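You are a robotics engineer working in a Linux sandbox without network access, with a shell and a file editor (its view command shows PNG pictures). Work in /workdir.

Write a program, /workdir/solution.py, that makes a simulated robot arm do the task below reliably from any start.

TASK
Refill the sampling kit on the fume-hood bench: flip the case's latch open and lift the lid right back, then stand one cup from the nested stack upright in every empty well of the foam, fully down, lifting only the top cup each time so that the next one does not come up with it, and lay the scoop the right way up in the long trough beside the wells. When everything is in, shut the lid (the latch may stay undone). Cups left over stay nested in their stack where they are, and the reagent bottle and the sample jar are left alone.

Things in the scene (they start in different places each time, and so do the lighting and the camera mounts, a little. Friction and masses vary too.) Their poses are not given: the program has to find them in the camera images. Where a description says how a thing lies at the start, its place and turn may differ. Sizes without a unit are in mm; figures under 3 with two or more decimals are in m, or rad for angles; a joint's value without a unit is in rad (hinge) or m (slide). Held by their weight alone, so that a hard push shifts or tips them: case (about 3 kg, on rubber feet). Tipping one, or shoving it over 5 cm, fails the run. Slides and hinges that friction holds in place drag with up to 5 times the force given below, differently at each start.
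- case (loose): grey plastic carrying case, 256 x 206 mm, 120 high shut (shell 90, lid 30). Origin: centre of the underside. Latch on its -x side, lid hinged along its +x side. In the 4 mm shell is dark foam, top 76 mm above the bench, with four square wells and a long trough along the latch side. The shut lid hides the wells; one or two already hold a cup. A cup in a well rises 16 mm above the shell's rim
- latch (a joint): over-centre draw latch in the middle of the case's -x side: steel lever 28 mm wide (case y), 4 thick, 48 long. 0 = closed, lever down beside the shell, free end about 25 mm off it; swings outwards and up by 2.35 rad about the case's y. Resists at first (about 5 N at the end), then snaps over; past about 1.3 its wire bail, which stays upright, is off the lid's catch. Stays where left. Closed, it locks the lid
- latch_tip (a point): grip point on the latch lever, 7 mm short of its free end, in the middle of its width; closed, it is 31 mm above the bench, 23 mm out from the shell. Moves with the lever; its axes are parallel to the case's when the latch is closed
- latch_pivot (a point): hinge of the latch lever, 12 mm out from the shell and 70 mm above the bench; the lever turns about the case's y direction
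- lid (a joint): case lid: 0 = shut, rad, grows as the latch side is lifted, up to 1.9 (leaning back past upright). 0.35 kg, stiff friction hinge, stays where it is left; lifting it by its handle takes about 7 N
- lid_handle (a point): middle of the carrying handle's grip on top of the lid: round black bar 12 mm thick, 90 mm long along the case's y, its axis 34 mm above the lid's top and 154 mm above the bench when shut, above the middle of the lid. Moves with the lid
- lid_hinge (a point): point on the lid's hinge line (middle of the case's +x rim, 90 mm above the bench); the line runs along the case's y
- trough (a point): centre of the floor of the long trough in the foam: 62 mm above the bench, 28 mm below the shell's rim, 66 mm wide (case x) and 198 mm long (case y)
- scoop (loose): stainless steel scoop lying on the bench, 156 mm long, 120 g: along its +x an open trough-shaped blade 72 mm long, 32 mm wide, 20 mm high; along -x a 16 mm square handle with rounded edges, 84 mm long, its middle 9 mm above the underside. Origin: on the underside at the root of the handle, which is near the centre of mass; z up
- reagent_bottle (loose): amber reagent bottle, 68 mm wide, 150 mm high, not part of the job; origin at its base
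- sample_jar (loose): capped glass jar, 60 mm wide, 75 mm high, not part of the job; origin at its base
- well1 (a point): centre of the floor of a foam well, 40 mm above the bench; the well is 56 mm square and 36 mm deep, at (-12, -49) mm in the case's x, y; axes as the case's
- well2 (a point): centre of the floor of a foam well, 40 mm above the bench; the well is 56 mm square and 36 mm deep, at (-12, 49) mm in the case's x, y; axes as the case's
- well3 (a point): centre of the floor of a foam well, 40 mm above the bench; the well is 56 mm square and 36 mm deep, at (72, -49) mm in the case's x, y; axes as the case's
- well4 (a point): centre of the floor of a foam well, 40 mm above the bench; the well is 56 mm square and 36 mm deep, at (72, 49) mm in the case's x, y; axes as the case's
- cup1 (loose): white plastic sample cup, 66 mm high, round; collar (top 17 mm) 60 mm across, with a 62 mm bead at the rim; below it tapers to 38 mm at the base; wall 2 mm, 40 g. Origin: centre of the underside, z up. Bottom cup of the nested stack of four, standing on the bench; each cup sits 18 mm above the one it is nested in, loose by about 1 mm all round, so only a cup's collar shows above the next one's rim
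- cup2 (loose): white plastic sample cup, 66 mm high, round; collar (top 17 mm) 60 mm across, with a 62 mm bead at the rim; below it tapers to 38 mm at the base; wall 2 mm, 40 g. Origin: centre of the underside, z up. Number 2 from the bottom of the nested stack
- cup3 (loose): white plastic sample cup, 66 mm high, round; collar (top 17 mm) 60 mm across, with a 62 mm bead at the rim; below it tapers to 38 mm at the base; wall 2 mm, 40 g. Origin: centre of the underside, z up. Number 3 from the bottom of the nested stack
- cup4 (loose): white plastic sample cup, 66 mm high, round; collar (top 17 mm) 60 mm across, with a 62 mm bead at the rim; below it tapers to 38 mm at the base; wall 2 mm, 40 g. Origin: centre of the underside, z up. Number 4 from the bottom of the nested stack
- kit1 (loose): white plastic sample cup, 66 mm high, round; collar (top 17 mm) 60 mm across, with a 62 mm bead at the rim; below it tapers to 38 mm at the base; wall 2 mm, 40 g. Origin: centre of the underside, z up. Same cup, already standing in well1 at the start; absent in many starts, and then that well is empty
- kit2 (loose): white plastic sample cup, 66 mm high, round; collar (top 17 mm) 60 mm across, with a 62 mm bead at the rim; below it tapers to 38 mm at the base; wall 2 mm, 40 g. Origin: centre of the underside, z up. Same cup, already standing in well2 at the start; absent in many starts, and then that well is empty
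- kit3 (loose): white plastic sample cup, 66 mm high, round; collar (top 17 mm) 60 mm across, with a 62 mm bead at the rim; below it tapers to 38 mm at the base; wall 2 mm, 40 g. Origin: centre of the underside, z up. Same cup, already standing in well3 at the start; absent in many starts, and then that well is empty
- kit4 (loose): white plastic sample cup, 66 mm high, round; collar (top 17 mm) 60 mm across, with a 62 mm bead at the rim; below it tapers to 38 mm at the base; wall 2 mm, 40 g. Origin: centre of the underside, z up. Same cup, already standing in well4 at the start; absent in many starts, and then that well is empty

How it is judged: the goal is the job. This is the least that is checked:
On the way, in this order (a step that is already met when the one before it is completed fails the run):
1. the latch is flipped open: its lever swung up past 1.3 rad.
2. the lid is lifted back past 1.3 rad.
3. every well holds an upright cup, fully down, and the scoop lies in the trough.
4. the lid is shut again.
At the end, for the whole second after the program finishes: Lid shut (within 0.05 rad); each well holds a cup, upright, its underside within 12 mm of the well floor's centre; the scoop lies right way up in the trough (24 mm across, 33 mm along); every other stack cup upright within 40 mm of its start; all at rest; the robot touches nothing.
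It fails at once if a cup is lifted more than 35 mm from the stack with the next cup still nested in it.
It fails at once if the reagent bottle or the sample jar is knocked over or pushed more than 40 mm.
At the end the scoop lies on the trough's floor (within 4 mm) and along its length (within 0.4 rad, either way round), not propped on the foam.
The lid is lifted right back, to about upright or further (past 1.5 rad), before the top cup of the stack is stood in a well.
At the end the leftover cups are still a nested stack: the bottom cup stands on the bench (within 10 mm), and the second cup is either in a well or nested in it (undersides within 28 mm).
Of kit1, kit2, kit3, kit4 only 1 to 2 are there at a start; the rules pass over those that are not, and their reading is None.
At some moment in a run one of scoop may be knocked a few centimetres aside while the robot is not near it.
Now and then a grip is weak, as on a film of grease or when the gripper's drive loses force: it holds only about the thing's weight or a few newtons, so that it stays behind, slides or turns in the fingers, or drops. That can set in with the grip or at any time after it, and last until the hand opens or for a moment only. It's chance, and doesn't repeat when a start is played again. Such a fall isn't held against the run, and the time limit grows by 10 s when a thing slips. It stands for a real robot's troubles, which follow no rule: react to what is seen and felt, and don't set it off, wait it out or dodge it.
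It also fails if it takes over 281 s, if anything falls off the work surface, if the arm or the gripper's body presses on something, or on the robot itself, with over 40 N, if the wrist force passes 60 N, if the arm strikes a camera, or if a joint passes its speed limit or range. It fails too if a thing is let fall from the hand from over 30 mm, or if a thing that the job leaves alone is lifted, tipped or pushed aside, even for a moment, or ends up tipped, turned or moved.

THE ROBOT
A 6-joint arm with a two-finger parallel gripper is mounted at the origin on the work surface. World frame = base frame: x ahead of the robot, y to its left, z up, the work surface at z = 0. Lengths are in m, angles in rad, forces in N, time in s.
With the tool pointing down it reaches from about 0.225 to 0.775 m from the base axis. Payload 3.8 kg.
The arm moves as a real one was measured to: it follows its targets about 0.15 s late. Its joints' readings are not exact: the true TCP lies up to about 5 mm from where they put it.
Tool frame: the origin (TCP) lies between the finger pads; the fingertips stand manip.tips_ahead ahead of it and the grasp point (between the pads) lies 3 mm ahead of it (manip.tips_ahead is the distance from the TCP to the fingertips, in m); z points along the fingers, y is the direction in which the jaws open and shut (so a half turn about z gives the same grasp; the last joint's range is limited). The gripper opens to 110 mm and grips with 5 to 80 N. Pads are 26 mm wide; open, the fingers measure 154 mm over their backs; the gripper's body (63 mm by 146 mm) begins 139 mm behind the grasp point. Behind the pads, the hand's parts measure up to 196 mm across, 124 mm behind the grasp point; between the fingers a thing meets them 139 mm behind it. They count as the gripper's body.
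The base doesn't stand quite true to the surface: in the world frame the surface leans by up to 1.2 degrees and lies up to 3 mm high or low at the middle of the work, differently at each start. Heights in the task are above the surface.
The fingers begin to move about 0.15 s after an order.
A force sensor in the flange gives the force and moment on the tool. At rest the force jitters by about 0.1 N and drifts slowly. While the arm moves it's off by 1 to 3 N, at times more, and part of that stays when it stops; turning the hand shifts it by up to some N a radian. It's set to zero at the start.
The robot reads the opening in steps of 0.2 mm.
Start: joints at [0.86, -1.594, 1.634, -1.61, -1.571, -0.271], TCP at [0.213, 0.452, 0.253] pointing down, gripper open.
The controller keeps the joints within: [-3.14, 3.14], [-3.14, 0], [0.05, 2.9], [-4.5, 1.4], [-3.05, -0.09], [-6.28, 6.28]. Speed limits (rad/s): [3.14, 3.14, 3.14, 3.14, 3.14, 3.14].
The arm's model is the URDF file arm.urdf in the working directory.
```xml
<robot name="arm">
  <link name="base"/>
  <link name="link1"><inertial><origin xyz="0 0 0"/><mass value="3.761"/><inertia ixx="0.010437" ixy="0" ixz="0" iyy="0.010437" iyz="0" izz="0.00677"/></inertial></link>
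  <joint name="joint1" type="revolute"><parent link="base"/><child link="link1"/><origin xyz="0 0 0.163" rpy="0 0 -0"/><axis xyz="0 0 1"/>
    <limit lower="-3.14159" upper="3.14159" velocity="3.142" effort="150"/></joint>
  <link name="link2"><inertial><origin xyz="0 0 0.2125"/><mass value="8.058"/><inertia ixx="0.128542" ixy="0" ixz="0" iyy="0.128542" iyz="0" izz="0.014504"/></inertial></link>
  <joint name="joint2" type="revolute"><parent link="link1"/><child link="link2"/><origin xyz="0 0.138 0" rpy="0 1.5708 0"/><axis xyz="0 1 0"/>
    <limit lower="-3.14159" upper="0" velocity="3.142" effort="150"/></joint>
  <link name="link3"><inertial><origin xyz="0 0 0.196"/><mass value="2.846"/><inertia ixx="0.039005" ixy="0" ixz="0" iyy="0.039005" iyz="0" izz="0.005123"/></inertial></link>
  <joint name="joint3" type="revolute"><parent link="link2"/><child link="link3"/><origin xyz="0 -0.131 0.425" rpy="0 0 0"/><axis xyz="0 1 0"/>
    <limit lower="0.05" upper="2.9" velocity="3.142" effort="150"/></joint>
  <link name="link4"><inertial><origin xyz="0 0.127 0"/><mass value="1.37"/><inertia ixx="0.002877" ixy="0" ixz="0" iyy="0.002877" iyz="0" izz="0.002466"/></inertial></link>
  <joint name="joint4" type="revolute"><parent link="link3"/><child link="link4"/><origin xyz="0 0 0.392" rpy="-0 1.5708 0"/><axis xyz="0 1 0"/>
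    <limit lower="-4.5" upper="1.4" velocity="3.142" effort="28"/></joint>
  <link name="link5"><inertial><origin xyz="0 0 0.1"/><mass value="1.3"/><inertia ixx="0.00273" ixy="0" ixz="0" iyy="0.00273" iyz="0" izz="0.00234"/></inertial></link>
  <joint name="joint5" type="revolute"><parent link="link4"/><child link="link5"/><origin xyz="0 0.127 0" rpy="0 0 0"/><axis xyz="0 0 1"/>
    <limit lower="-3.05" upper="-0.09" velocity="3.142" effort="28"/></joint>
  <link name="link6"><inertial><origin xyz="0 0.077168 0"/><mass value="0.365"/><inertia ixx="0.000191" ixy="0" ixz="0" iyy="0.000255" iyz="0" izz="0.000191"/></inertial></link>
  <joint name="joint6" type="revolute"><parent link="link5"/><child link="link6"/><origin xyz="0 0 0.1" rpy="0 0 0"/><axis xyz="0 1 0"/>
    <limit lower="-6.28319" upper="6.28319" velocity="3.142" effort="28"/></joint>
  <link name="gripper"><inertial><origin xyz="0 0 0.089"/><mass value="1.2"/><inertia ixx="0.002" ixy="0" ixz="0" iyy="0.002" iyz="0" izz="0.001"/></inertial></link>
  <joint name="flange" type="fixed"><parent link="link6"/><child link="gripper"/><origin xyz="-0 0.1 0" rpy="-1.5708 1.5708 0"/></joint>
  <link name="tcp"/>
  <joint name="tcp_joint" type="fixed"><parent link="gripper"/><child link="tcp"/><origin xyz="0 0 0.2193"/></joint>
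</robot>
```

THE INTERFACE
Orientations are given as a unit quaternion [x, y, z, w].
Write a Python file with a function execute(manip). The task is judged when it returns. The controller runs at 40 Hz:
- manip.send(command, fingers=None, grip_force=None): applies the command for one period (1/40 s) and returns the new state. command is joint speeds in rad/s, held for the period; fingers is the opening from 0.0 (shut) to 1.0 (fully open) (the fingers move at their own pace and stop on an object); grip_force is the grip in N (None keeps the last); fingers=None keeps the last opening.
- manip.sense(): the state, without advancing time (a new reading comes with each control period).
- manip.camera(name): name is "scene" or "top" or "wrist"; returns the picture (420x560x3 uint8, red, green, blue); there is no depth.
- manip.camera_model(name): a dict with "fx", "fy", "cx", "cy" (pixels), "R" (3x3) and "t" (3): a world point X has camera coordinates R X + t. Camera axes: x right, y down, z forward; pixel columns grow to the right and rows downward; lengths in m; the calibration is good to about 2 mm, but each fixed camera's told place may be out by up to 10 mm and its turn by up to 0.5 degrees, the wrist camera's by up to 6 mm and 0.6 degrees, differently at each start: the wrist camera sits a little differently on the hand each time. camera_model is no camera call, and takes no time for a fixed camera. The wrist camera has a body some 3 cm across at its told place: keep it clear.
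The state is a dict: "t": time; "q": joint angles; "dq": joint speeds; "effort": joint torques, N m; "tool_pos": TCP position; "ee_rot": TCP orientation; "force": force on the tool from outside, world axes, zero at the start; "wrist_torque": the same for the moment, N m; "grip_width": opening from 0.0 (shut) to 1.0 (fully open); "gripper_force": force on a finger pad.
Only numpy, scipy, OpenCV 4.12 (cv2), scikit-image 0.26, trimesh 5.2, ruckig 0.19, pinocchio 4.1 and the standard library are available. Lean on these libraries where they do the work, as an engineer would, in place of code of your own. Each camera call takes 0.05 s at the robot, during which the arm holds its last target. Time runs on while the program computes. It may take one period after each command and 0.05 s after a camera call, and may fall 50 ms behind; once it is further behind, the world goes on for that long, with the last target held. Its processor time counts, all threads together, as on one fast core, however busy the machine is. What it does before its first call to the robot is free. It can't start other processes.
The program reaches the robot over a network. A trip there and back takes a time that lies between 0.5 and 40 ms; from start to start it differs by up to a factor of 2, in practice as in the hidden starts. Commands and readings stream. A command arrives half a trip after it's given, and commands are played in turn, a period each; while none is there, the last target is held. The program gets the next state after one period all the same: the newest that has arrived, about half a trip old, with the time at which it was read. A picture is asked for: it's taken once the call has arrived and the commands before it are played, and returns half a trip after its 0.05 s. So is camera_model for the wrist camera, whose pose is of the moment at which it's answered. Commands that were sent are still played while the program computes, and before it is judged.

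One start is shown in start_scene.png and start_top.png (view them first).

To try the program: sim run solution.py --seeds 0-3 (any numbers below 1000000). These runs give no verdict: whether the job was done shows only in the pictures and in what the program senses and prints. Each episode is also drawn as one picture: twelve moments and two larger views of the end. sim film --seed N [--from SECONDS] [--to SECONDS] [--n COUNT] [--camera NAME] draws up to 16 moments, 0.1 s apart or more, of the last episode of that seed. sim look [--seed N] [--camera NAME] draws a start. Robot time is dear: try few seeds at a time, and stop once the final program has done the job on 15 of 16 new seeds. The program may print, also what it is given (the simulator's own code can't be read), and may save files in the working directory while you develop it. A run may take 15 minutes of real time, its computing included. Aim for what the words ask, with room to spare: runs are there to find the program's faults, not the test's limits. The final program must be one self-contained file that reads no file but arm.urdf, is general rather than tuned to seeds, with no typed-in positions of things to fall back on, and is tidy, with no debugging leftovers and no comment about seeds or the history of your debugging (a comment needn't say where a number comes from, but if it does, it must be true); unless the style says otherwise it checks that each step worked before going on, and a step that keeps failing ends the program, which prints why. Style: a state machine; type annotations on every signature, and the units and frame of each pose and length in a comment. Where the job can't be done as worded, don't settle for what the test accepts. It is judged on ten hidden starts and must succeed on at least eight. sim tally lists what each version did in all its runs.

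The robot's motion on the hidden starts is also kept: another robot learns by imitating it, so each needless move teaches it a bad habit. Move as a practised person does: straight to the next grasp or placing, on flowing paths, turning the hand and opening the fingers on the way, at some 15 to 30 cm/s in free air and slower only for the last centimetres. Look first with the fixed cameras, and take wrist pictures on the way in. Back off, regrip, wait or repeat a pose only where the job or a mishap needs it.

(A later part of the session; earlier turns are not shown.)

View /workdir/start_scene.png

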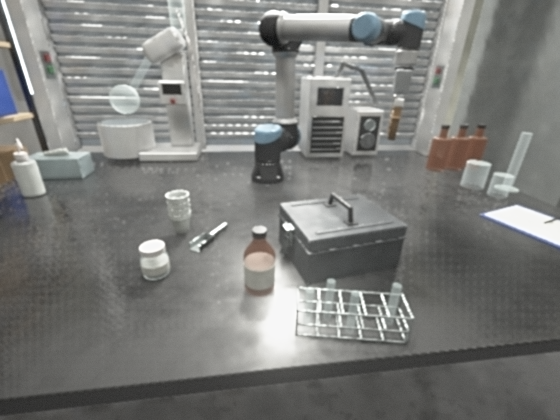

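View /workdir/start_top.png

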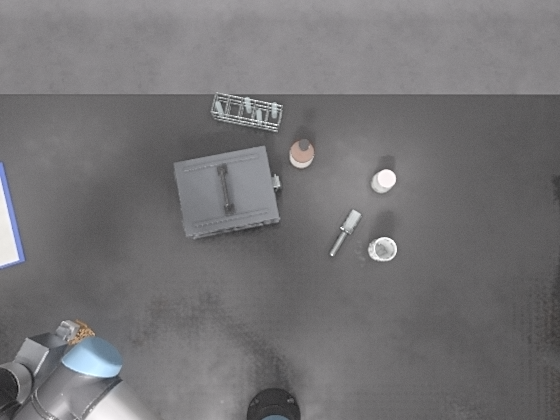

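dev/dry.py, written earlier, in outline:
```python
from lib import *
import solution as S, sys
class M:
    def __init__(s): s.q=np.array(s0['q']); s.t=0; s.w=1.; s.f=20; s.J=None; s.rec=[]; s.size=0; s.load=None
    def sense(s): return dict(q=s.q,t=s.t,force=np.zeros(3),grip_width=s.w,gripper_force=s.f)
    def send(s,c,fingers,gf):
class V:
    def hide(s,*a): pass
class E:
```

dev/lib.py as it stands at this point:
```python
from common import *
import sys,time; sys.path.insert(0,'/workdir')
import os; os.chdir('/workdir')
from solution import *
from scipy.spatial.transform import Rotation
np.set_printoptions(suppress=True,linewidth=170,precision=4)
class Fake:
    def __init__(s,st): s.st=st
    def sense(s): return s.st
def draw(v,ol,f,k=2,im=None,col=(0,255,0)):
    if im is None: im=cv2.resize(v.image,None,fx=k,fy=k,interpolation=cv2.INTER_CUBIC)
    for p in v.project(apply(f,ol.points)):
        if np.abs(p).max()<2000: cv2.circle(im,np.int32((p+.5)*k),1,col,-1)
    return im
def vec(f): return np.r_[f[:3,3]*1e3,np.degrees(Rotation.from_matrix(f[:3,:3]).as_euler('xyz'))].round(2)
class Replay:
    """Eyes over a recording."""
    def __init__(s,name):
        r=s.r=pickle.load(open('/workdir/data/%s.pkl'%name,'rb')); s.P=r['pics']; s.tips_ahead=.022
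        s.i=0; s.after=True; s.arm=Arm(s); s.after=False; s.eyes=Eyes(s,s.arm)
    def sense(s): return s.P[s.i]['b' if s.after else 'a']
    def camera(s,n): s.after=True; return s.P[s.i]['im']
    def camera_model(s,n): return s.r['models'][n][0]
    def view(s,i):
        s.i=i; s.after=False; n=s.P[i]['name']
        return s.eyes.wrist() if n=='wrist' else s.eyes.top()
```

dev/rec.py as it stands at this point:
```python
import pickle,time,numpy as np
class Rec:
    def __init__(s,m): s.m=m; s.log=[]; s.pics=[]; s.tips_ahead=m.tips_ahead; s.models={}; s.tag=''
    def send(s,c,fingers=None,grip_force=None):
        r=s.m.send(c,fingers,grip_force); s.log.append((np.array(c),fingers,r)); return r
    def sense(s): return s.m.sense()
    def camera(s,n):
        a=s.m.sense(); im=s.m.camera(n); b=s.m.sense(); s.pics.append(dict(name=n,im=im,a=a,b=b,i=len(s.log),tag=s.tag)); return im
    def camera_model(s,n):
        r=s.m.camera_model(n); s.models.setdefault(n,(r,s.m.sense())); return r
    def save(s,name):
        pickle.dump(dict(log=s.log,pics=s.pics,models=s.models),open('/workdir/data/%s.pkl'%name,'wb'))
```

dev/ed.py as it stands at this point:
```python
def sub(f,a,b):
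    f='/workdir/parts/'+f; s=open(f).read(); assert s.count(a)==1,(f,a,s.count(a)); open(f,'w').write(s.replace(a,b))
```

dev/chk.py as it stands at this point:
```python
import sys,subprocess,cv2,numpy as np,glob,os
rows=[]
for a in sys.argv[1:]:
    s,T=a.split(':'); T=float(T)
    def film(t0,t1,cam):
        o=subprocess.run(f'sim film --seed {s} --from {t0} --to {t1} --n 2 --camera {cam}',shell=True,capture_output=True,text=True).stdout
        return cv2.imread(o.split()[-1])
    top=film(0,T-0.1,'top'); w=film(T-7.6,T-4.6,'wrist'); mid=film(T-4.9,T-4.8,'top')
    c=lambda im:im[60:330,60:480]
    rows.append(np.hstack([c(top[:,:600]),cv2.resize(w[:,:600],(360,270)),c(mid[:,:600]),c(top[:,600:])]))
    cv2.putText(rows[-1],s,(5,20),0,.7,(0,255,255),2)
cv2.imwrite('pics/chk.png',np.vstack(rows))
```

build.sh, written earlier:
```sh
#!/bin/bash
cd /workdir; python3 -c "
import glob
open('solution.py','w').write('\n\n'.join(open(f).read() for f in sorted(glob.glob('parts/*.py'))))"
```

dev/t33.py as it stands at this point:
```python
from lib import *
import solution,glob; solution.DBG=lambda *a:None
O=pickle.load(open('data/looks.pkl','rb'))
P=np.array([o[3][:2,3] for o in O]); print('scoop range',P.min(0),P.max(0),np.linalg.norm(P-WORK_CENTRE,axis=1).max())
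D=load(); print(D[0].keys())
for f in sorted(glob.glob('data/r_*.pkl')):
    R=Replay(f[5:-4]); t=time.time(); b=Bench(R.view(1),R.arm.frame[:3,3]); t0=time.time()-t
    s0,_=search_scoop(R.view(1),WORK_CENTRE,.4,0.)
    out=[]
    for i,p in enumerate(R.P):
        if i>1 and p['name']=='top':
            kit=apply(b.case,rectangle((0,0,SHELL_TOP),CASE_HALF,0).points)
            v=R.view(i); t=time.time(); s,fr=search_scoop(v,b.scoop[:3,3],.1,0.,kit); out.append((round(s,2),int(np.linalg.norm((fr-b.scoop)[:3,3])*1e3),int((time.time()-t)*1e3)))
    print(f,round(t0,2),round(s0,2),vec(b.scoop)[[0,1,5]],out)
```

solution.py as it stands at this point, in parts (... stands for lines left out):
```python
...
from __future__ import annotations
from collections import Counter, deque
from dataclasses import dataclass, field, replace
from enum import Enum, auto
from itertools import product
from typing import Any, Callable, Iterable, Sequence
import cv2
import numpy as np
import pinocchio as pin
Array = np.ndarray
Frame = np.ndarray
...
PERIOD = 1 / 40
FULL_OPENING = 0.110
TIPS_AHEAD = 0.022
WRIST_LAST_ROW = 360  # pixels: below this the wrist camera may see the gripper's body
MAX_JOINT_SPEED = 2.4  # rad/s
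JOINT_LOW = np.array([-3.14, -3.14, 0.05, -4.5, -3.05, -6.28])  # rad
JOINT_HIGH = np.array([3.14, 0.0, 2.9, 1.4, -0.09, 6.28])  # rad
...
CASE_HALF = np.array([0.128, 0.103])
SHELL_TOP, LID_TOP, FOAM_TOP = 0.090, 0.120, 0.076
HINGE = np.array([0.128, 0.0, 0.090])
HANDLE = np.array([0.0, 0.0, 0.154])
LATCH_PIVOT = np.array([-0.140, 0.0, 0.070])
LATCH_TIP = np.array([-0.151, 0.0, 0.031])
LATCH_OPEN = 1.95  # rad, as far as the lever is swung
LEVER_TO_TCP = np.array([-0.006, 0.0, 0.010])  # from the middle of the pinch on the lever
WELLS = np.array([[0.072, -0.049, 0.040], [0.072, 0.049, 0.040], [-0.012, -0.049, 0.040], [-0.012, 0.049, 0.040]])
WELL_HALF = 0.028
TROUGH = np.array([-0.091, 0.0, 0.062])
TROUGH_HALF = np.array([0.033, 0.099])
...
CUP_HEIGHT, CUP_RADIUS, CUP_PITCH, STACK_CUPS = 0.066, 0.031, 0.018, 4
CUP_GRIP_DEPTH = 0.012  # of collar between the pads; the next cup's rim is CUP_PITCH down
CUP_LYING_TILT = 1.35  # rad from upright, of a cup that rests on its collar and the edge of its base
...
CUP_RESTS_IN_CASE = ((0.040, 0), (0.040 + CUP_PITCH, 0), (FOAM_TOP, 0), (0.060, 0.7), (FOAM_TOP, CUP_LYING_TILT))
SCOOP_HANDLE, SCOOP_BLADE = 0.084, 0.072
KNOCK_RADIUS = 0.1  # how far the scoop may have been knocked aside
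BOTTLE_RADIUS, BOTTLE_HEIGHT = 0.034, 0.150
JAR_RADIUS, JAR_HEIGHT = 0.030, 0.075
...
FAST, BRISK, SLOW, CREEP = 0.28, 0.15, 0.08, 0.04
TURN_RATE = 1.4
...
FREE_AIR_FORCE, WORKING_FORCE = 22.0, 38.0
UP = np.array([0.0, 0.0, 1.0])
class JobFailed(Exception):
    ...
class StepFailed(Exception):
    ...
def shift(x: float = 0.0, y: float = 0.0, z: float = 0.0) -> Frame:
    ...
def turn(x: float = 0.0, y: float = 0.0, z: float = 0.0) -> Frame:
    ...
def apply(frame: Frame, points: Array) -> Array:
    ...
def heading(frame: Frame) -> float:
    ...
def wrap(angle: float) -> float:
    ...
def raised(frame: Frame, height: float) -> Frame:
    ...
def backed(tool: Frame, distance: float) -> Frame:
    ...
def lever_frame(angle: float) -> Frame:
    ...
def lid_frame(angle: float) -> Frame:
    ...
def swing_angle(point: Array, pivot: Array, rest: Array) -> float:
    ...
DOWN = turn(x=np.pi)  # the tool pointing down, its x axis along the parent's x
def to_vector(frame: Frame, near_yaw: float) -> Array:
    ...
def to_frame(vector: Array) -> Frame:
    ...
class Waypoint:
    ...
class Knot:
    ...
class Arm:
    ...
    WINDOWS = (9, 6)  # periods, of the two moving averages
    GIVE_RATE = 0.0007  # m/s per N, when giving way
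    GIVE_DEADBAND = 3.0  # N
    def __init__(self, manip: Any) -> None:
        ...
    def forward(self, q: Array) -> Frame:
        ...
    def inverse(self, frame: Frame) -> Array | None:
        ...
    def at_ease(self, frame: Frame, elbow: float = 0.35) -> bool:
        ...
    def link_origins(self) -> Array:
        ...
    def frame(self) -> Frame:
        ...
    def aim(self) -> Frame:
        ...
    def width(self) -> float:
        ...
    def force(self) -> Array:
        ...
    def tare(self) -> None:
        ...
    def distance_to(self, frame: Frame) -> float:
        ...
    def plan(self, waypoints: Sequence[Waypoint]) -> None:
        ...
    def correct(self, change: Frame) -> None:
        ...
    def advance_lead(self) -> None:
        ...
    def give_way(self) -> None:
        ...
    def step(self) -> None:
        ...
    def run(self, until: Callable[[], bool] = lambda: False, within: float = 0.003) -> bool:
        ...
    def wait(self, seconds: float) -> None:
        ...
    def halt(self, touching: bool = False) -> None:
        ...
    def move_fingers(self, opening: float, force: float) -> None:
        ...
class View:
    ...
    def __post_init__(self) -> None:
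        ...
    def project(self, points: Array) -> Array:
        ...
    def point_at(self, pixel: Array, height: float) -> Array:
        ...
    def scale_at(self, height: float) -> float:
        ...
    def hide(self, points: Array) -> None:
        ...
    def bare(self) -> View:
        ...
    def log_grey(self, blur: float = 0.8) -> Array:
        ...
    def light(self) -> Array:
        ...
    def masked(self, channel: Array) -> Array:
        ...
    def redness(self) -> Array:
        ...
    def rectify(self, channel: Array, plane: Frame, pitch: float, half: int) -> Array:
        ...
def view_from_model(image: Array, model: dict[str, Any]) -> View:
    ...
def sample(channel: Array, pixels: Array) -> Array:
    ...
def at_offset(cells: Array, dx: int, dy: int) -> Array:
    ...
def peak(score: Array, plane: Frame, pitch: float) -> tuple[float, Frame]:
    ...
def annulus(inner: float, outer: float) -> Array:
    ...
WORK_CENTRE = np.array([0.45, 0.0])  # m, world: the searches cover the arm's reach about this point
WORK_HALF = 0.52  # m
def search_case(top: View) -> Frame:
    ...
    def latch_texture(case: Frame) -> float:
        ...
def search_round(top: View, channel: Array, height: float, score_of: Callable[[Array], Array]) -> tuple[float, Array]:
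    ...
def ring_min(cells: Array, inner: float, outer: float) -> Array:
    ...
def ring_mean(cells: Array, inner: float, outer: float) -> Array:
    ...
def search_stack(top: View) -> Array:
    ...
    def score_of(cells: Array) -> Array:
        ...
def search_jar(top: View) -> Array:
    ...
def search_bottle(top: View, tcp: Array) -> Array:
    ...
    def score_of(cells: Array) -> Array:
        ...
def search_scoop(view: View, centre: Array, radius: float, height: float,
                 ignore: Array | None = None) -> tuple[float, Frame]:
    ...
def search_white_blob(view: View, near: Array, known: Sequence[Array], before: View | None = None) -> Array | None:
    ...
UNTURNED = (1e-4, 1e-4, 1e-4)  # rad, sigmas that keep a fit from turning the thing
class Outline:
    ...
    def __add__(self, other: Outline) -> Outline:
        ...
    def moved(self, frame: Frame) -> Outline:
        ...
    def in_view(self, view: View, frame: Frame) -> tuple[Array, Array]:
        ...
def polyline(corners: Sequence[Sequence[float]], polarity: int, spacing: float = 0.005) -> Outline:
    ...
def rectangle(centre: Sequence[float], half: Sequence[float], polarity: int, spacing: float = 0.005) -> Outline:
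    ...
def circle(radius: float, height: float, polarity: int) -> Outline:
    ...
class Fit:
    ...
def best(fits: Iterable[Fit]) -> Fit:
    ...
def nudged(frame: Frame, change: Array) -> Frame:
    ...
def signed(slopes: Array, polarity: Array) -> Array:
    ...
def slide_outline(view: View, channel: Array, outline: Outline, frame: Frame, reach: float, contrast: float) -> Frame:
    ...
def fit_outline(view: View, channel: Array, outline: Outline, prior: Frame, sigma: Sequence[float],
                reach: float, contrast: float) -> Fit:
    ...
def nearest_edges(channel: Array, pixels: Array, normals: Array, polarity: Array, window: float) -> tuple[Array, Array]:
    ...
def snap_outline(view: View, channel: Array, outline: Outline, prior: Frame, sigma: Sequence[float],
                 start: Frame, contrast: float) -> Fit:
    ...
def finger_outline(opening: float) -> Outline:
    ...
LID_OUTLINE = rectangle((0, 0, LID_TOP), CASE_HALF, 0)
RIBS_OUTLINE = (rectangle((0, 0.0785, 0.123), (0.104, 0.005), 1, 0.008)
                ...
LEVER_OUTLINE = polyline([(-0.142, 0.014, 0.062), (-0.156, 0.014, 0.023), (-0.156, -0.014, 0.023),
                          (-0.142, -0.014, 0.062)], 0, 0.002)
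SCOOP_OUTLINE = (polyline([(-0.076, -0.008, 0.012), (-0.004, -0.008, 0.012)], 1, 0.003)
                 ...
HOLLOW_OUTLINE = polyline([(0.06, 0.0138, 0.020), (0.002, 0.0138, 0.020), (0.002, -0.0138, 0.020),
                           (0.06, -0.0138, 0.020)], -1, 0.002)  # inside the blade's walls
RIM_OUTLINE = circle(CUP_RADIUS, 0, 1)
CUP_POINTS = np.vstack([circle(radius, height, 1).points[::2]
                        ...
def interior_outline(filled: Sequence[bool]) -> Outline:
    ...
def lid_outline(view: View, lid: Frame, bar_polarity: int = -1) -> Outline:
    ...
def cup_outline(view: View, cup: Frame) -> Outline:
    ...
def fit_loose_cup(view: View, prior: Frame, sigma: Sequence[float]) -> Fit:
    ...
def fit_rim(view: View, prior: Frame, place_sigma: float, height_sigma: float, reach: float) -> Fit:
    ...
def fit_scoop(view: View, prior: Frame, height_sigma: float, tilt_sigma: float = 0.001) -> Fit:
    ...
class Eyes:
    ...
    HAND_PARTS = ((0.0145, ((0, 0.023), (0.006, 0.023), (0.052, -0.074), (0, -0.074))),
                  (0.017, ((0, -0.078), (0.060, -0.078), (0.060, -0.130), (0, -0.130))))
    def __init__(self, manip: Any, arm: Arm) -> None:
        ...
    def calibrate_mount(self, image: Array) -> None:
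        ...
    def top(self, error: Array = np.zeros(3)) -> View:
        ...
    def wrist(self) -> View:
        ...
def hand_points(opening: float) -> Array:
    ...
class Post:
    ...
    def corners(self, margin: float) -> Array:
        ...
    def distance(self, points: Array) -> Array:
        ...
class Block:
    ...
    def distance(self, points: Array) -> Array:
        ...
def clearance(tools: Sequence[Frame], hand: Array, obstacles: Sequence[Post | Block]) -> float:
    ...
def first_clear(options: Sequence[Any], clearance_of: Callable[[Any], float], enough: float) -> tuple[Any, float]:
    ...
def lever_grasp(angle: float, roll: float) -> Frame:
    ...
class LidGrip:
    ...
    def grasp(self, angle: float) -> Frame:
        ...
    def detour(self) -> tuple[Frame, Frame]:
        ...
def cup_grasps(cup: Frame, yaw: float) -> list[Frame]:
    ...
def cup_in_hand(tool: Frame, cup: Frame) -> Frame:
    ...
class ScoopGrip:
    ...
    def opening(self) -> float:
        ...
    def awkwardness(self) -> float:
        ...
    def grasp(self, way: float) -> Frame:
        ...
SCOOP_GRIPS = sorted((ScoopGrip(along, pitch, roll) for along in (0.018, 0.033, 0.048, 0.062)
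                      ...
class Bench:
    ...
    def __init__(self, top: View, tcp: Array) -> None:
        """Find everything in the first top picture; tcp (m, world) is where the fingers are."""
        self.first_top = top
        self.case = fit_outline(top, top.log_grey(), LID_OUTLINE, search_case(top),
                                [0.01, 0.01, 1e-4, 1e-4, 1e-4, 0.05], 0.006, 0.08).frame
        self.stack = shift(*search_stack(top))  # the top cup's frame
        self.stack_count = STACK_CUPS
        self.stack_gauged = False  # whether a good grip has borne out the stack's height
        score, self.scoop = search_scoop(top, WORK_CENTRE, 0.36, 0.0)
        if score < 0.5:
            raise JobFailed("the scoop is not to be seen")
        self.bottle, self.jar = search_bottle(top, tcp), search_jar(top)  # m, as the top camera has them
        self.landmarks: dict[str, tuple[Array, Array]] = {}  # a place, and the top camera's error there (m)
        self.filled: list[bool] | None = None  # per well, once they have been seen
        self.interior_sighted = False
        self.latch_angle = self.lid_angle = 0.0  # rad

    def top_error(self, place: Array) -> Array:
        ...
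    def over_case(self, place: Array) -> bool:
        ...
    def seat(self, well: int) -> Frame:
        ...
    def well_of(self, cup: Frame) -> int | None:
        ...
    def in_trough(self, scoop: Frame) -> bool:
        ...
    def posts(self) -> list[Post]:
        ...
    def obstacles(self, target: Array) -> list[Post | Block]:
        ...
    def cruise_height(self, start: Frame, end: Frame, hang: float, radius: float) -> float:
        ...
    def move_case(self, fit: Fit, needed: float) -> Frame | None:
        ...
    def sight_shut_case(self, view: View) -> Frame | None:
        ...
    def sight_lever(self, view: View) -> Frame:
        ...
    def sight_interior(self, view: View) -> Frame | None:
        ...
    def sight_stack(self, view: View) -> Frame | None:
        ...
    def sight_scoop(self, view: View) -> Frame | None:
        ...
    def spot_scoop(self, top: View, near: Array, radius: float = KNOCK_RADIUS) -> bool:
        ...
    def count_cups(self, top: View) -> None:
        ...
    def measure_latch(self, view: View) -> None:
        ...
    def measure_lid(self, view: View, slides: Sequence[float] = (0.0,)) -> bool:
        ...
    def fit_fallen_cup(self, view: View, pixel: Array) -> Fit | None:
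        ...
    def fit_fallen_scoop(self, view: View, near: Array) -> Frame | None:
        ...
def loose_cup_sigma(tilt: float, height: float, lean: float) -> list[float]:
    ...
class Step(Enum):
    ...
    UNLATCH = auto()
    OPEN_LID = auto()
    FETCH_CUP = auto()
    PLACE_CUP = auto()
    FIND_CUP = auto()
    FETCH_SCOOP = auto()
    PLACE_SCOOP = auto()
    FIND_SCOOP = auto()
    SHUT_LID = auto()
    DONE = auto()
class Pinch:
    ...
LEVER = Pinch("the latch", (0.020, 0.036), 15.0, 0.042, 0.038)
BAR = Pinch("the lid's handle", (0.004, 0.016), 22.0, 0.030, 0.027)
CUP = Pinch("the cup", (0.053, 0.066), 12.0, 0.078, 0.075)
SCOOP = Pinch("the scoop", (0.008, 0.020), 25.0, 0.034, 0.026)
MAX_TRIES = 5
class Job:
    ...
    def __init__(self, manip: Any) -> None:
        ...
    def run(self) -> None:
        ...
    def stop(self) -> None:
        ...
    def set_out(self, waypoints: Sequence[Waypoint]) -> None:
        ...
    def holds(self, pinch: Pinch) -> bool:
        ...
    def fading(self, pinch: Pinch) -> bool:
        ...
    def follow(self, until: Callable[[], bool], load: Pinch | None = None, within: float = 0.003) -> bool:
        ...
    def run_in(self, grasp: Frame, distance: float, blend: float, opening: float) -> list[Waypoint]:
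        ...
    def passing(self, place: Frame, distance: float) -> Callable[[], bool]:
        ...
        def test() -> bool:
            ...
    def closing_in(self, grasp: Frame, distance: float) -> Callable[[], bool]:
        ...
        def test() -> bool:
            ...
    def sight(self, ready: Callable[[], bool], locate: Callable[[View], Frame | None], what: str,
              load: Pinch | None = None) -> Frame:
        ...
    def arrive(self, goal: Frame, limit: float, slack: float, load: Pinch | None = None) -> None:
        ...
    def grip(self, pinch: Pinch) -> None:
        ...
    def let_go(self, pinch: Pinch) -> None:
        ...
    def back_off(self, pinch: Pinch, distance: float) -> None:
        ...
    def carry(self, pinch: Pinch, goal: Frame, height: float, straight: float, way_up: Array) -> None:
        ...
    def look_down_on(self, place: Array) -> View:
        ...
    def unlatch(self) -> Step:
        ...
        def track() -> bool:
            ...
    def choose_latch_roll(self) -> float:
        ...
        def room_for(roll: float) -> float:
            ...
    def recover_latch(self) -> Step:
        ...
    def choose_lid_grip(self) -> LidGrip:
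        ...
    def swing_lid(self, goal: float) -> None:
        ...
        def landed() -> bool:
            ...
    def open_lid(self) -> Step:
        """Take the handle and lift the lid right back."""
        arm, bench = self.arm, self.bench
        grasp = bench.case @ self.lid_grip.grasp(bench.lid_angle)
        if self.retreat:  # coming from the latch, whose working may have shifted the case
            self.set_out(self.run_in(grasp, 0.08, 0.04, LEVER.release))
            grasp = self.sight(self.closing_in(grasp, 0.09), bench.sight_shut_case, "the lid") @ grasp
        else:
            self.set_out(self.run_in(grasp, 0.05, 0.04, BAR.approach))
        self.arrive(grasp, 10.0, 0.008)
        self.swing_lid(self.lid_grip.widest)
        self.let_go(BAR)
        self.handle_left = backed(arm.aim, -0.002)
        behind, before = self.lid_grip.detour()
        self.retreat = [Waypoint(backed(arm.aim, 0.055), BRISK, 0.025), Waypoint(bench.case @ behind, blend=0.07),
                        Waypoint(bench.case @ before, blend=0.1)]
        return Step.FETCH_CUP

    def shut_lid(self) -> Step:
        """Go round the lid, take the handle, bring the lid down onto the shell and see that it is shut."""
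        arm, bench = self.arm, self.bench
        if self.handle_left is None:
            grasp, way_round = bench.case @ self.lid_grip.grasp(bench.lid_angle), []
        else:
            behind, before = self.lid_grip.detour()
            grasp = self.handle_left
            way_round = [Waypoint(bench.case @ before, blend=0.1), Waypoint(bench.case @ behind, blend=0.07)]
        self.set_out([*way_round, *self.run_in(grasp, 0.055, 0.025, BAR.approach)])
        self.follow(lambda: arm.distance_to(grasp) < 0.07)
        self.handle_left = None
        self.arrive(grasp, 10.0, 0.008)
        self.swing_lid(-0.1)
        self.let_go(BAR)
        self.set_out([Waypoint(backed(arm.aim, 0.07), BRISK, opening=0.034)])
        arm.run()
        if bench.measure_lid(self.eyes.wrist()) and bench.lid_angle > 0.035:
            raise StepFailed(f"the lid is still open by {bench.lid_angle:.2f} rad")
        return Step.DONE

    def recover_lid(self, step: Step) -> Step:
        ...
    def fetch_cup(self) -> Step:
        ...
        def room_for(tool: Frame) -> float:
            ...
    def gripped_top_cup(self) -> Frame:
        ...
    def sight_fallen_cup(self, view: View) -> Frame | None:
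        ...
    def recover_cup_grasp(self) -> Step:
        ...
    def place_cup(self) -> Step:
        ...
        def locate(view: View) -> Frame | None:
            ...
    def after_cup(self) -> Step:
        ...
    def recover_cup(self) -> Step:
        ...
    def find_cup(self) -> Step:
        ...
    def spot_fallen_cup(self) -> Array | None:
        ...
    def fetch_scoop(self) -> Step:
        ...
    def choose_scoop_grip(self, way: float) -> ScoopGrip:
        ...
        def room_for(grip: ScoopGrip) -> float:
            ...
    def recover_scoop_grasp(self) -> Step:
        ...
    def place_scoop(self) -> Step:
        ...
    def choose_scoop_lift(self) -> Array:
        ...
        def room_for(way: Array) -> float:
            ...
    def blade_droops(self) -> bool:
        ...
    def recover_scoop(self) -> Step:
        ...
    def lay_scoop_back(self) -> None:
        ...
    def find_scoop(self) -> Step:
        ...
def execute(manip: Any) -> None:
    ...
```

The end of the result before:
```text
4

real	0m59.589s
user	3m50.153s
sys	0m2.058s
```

```bash
cd /workdir/dev; cat > dry2.py <<'E'
from dry import *
rng=np.random.default_rng(int(sys.argv[1])); n=0; old=len(sys.argv)>2
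if old: Job.choose_scoop_lift=lambda s:-s.arm.aim[:3,2]
while n<30:
    s,c,st,f,b,j,sc,im=O[rng.integers(100)]
    f=O[rng.integers(100)][3]; f=shift(*rng.normal(0,.02,2))@f
    P=apply(f,SCOOP_OUTLINE.points)
    gaps=[np.linalg.norm(P[:,:2]-np.array(p[:2]),axis=1).min()-r for p,r in ((st,.031),(b,.034),(j,.03))]+[Block(c@shift(-.012,0,.045),(.14,.103,.045)).distance(P).min()]
    if not 0.002<min(gaps)<.035: continue
    n+=1
    try:
        res,t=run(c,np.array(st),f,np.array(b),np.array(j),[True,True,False,False]); bad={'/'.join(k):round(v*1e3) for k,v in res.items() if v<.006}
        if bad: print(s,np.round(np.array(gaps)*1e3),bad)
    except (JobFailed,StepFailed) as e: print(s,np.round(np.array(gaps)*1e3),'FAIL',e)
E
for i in 1 2 3; do OMP_NUM_THREADS=1 python3 dry2.py $i > /tmp/e$i.txt 2>&1 & done; OMP_NUM_THREADS=1 python3 dry2.py 1 old > /tmp/e0.txt 2>&1; wait; tail -n 40 /tmp/e?.txt
python3 - <<'E'
from lib import *
O=pickle.load(open('data/looks.pkl','rb')); G=[]
for s,c,st,f,b,j,sc,im in O:
    P=apply(f,SCOOP_OUTLINE.points)
    G.append([np.linalg.norm(P[:,:2]-np.array(p[:2]),axis=1).min()-r for p,r in ((st,.031),(b,.034),(j,.03))]+[Block(c@shift(-.012,0,.045),(.14,.103,.045)).distance(P).min()])
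print(np.round(np.sort(G,axis=0)[:8].T*1e3))
E
```

```text
==> /tmp/e0.txt <==

==> /tmp/e1.txt <==

==> /tmp/e2.txt <==
121 [ 91. 112.   3. 263.] {'PLACE_SCOOP/load/jar': 3}

==> /tmp/e3.txt <==
130 [ 91.   5. 181.  70.] {'PLACE_SCOOP/load/bottle': 5}
[[24. 31. 33. 39. 40. 41. 45. 47.]
 [25. 27. 28. 29. 29. 34. 35. 37.]
 [32. 33. 34. 35. 40. 42. 47. 53.]
 [ 9. 12. 15. 15. 15. 17. 18. 19.]]
```

```bash
cd /workdir; cat > dev/run.py <<'E'
import sys; sys.path[:0]=['/workdir','/workdir/dev']
import solution, numpy as np
from rec import Rec
np.set_printoptions(suppress=True,precision=3)
def execute(m):
    m=Rec(m); name='r_%d'%(abs(m.camera_model('top')['t'][0])*1e6); print(name)
    def spy(cls,n):
        f=getattr(cls,n)
        def g(s,*a):
            r=f(s,*a); B=s.bench; print(n,r,B.scoop[:3,3],solution.heading(B.scoop),B.stack[:3,3]); return r
        setattr(cls,n,g)
    spy(solution.Job,'choose_scoop_grip'); spy(solution.Job,'choose_scoop_lift')
    try: solution.execute(m)
    finally: m.save(name)
E
sim run dev/run.py --seeds 207; sim film --seed 207 --from 0 --to 32 --n 9 --camera top
```

```text
seed 207: ran (41.62 s, 0.19 s of it while the program computed)
  peaks (forces smoothed over 0.04 s; joint_speed as a share of its limit): {'wrist_N': 22.15, 'joint_speed': 0.39}
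  printed:
    r_29371
    choose_scoop_grip ScoopGrip(along=0.033, pitch=-0.2, roll=0) [ 0.621 -0.209  0.009] 1.8 [ 0.577 -0.2    0.093]
    choose_scoop_lift [0.435 0.    0.9  ] [ 0.618 -0.208  0.009] 1.7542404023279794 [ 0.577 -0.2    0.093]
    The kit is refilled and its lid is shut.
seed 207 drawn, picture: /workdir/pics/film_71_207.png
1 run
picture: /workdir/pics/part_19_207.png
```

View /workdir/pics/part_19_207.png

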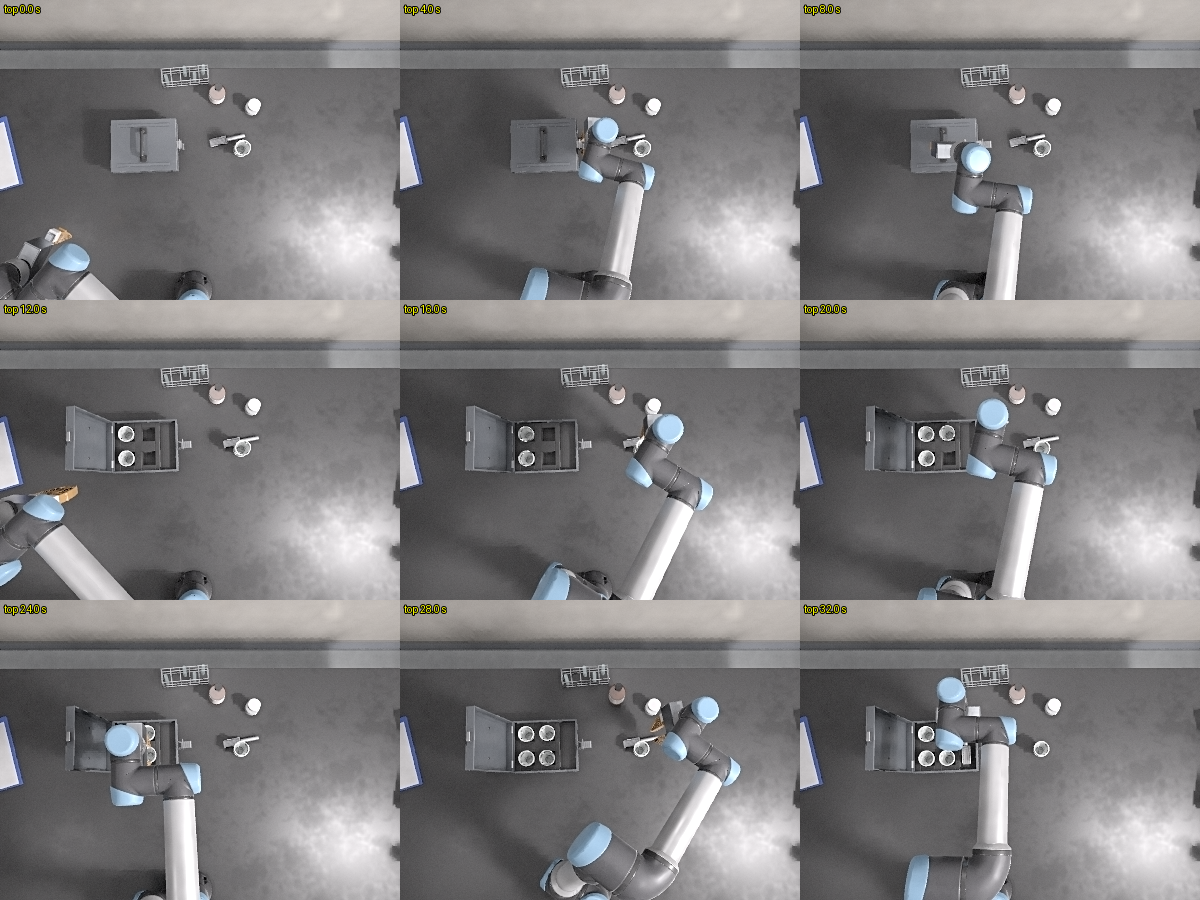

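```bash
cd /workdir/dev; sed -i 's/if not 0.002<min(gaps)<.035: continue/if not (gaps[0]>-.008 and min(gaps[1:])>.002 and min(gaps)<.008): continue/; s/v<.006/v<.003/' dry2.py
for i in 1 2 3; do OMP_NUM_THREADS=1 python3 dry2.py $i > /tmp/e$i.txt 2>&1 & done; OMP_NUM_THREADS=1 python3 dry2.py 1 old > /tmp/e0.txt 2>&1; wait; tail -n 40 /tmp/e?.txt
cat > t37.py <<'E'
from lib import *
import glob
for f in sorted(glob.glob('data/r_*.pkl')):
    R=Replay(f[5:-4]); b=Bench(R.view(1),R.arm.frame[:3,3]); v=R.view(1)
    f4=fit_rim(v,b.stack,.005,1e-4,.012)
    i=[i for i,p in enumerate(R.P) if p['name']=='top'][-1]; v=R.view(i)
    print(f,round(f4.matched,2),[round(fit_rim(v,shift(z=-k*.018)@b.stack,.005,1e-4,.012).matched,2) for k in (2,3)], round(fit_rim(v,shift(0,-.1,-.04)@b.stack,.005,1e-4,.012).matched,2))
E
python3 t37.py
```

```text
==> /tmp/e0.txt <==
153 [ -4. 118. 208. 204.] {'PLACE_SCOOP/load/stack': -4}
132 [ -2. 200. 171.  83.] {'PLACE_SCOOP/load/stack': -2}
193 [ -5. 171. 140. 102.] {'PLACE_SCOOP/load/stack': -5}
127 [128.  39.   6. 354.] {'PLACE_SCOOP/load/jar': -12}
112 [ -3. 302. 268. 213.] {'FETCH_SCOOP/hand/stack': -2, 'PLACE_SCOOP/hand/stack': 2}
153 [211.   2.  72. 170.] {'PLACE_SCOOP/load/bottle': 2}
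190 [ -6. 209. 144. 135.] {'PLACE_SCOOP/load/stack': -6}
136 [185. 123.   2. 234.] {'PLACE_SCOOP/load/jar': 2}
120 [ -1. 184. 181.  93.] {'PLACE_SCOOP/load/stack': -1}
156 [ -2.  84. 159.  15.] {'FETCH_SCOOP/hand/stack': -2, 'PLACE_SCOOP/hand/stack': 3}
157 [185.  32.   7. 162.] {'PLACE_SCOOP/load/jar': -10}
110 [315.  25. 217.   6.] {'PLACE_SCOOP/load/bottle': -1}
177 [  3.  53.  72. 245.] {'PLACE_SCOOP/load/stack': 3}
134 [277.   3. 143.  54.] FAIL the path leaves the arm's reach
120 [ -5. 129. 161.  66.] {'PLACE_SCOOP/load/stack': -5}
175 [ 32.   2.  99. 135.] {'PLACE_SCOOP/load/stack': 2}
132 [ -0.  58. 156. 140.] {'PLACE_SCOOP/load/stack': 0}

==> /tmp/e1.txt <==
127 [128.  39.   6. 354.] {'PLACE_SCOOP/load/jar': 1}
112 [ -3. 302. 268. 213.] {'FETCH_SCOOP/hand/stack': -2, 'PLACE_SCOOP/hand/stack': 2}
153 [211.   2.  72. 170.] {'PLACE_SCOOP/load/bottle': 2}
136 [185. 123.   2. 234.] {'PLACE_SCOOP/load/jar': 2}
156 [ -2.  84. 159.  15.] {'FETCH_SCOOP/hand/stack': -2, 'PLACE_SCOOP/hand/stack': 3}

==> /tmp/e2.txt <==
187 [ -3. 182. 144. 225.] FAIL the scoop cannot be reached without pushing something
185 [ -6. 169.  63.  97.] FAIL the scoop cannot be reached without pushing something
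120 [ 42.  70.   5. 248.] FAIL the scoop cannot be reached without pushing something
100 [182.   2. 185.  22.] {'PLACE_SCOOP/load/bottle': 2}

==> /tmp/e3.txt <==
146 [285.   7. 163. 268.] {'FETCH_SCOOP/hand/bottle': 3}
data/r_11411.pkl 0.71 [0.77, 0.76] 0.0
data/r_16262.pkl 0.82 [0.89, 0.78] 0.0
data/r_19025.pkl 0.6 [0.92, 0.82] 0.0
data/r_19529.pkl 0.64 [0.87, 0.81] 0.0
data/r_21696.pkl 0.69 [0.73, 0.61] 0.0
data/r_29371.pkl 0.68 [0.63, 0.63] 0.0
data/r_30179.pkl 0.72 [0.7, 0.59] 0.0
data/r_384.pkl 0.57 [0.93, 0.89] 0.0
data/r_43505.pkl 0.75 [0.81, 0.73] 0.0
data/r_5394.pkl 0.73 [0.78, 0.59] 0.0
data/r_9392.pkl 0.67 [0.91, 0.89] 0.0
data/r_9612.pkl 0.65 [0.97, 0.9] 0.0
data/r_9970.pkl 0.66 [0.74, 0.61] 0.0
```

```bash
cd /workdir/dev; python3 - <<'E'
from ed import sub
sub('6_job.py','''        self.arrive(grasp, 10.0, 0.008)
        self.swing_lid(-0.1)
''','''        self.arrive(grasp, 10.0, 0.008)
        if way_round:  # from behind the lid the arm hides nothing on the rest of the bench
            top = self.eyes.top(bench.top_error(bench.stack[:3, 3]))
            bench.stack_stands = fit_rim(top, bench.stack, 0.005, 1e-4, 0.015).matched > 0.3
        self.swing_lid(-0.1)
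''')
sub('6_job.py','''rad")
        return Step.DONE''','''rad")
        if not bench.stack_stands:
            raise JobFailed("the lid is shut, but the leftover cups are not seen to stand where they were")
        return Step.DONE''')
sub('6_job.py','''        self.stack_gauged = False  #''','''        self.stack_stands = True
        self.stack_gauged = False  #''')
E
../build.sh; cd ..; sim run solution.py --seeds 208-211 | tee /tmp/o.txt | grep -v "drawn\|printed"; python3 dev/chk.py $(grep -oP '^seed \K\d+: ran \([\d.]+' /tmp/o.txt | sed 's/ ran (//')
```

View /workdir/pics/chk.png

```text
seed 208: ran (48.23 s, 0.26 s of it while the program computed)
  peaks (forces smoothed over 0.04 s; joint_speed as a share of its limit): {'wrist_N': 19.76, 'joint_speed': 0.35}
    PLACE_SCOOP: the grip on the scoop faded
    The kit is refilled and its lid is shut.
seed 209: ran (41.53 s, 0.17 s of it while the program computed)
  peaks (forces smoothed over 0.04 s; joint_speed as a share of its limit): {'wrist_N': 18.9, 'joint_speed': 0.54}
    The kit is refilled and its lid is shut.
seed 210: ran (42.78 s, 0.18 s of it while the program computed)
  peaks (forces smoothed over 0.04 s; joint_speed as a share of its limit): {'wrist_N': 22.26, 'joint_speed': 0.4}
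    The kit is refilled and its lid is shut.
seed 211: ran (50.04 s, 0.08 s of it while the program computed)
  peaks (forces smoothed over 0.04 s; joint_speed as a share of its limit): {'wrist_N': 23.53, 'joint_speed': 0.39}
    The kit is refilled and its lid is shut.
4 run
```

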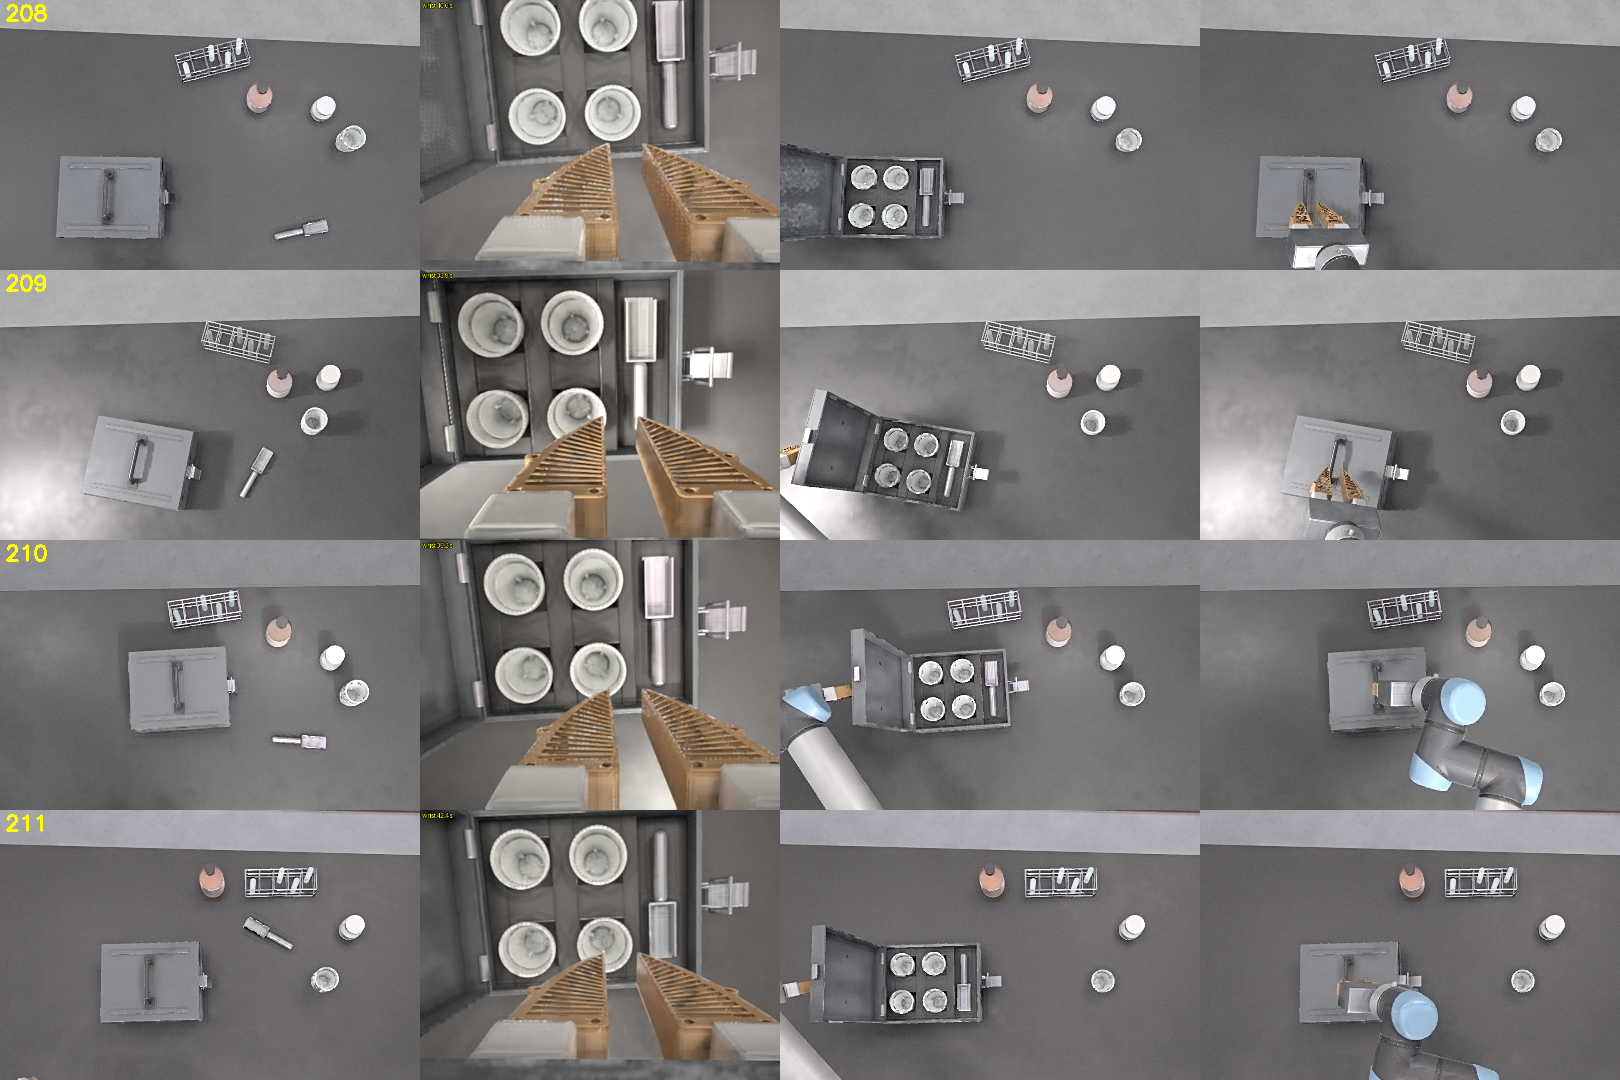

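```bash
cd /workdir; sim run solution.py --seeds 212-215 | tee /tmp/o.txt | grep -v "drawn\|printed"; python3 dev/chk.py $(grep -oP '^seed \K\d+: ran \([\d.]+' /tmp/o.txt | sed 's/ ran (//')
```

View /workdir/pics/chk.png

```text
seed 212: ran (49.65 s, 0.53 s of it while the program computed)
  peaks (forces smoothed over 0.04 s; joint_speed as a share of its limit): {'wrist_N': 38.12, 'joint_speed': 0.47}
    PLACE_CUP: the cup is not seen to be down in its well
    PLACE_CUP: something is in the way, 33 mm short
    PLACE_CUP: something is in the way, 25 mm short
    PLACE_CUP: the fingers closed to 42 mm on the cup
    FIND_CUP: the dropped cup is not in the wrist picture
    FIND_CUP: the dropped cup is not in the wrist picture
    FIND_CUP: the dropped cup is not in the wrist picture
    FIND_CUP: the dropped cup is not in the wrist picture
    FIND_CUP: the dropped cup is not in the wrist picture
    Stopped: FIND_CUP failed 5 times, the last because the dropped cup is not in the wrist picture
seed 213: ran (14.05 s, 0.06 s of it while the program computed)
  peaks (forces smoothed over 0.04 s; joint_speed as a share of its limit): {'wrist_N': 25.26, 'joint_speed': 0.29}
    UNLATCH: something is in the way, 26 mm short
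    UNLATCH: something is in the way, 26 mm short
    UNLATCH: something is in the way, 26 mm short
    UNLATCH: something is in the way, 26 mm short
    UNLATCH: something is in the way, 26 mm short
    Stopped: UNLATCH failed 5 times, the last because something is in the way, 26 mm short
seed 214: ran (43.28 s, 0.14 s of it while the program computed)
  peaks (forces smoothed over 0.04 s; joint_speed as a share of its limit): {'wrist_N': 25.21, 'joint_speed': 0.43}
    The kit is refilled and its lid is shut.
seed 215: ran (52.38 s, 0.09 s of it while the program computed)
  peaks (forces smoothed over 0.04 s; joint_speed as a share of its limit): {'wrist_N': 26.86, 'joint_speed': 0.39}
    The kit is refilled and its lid is shut.
4 run
```

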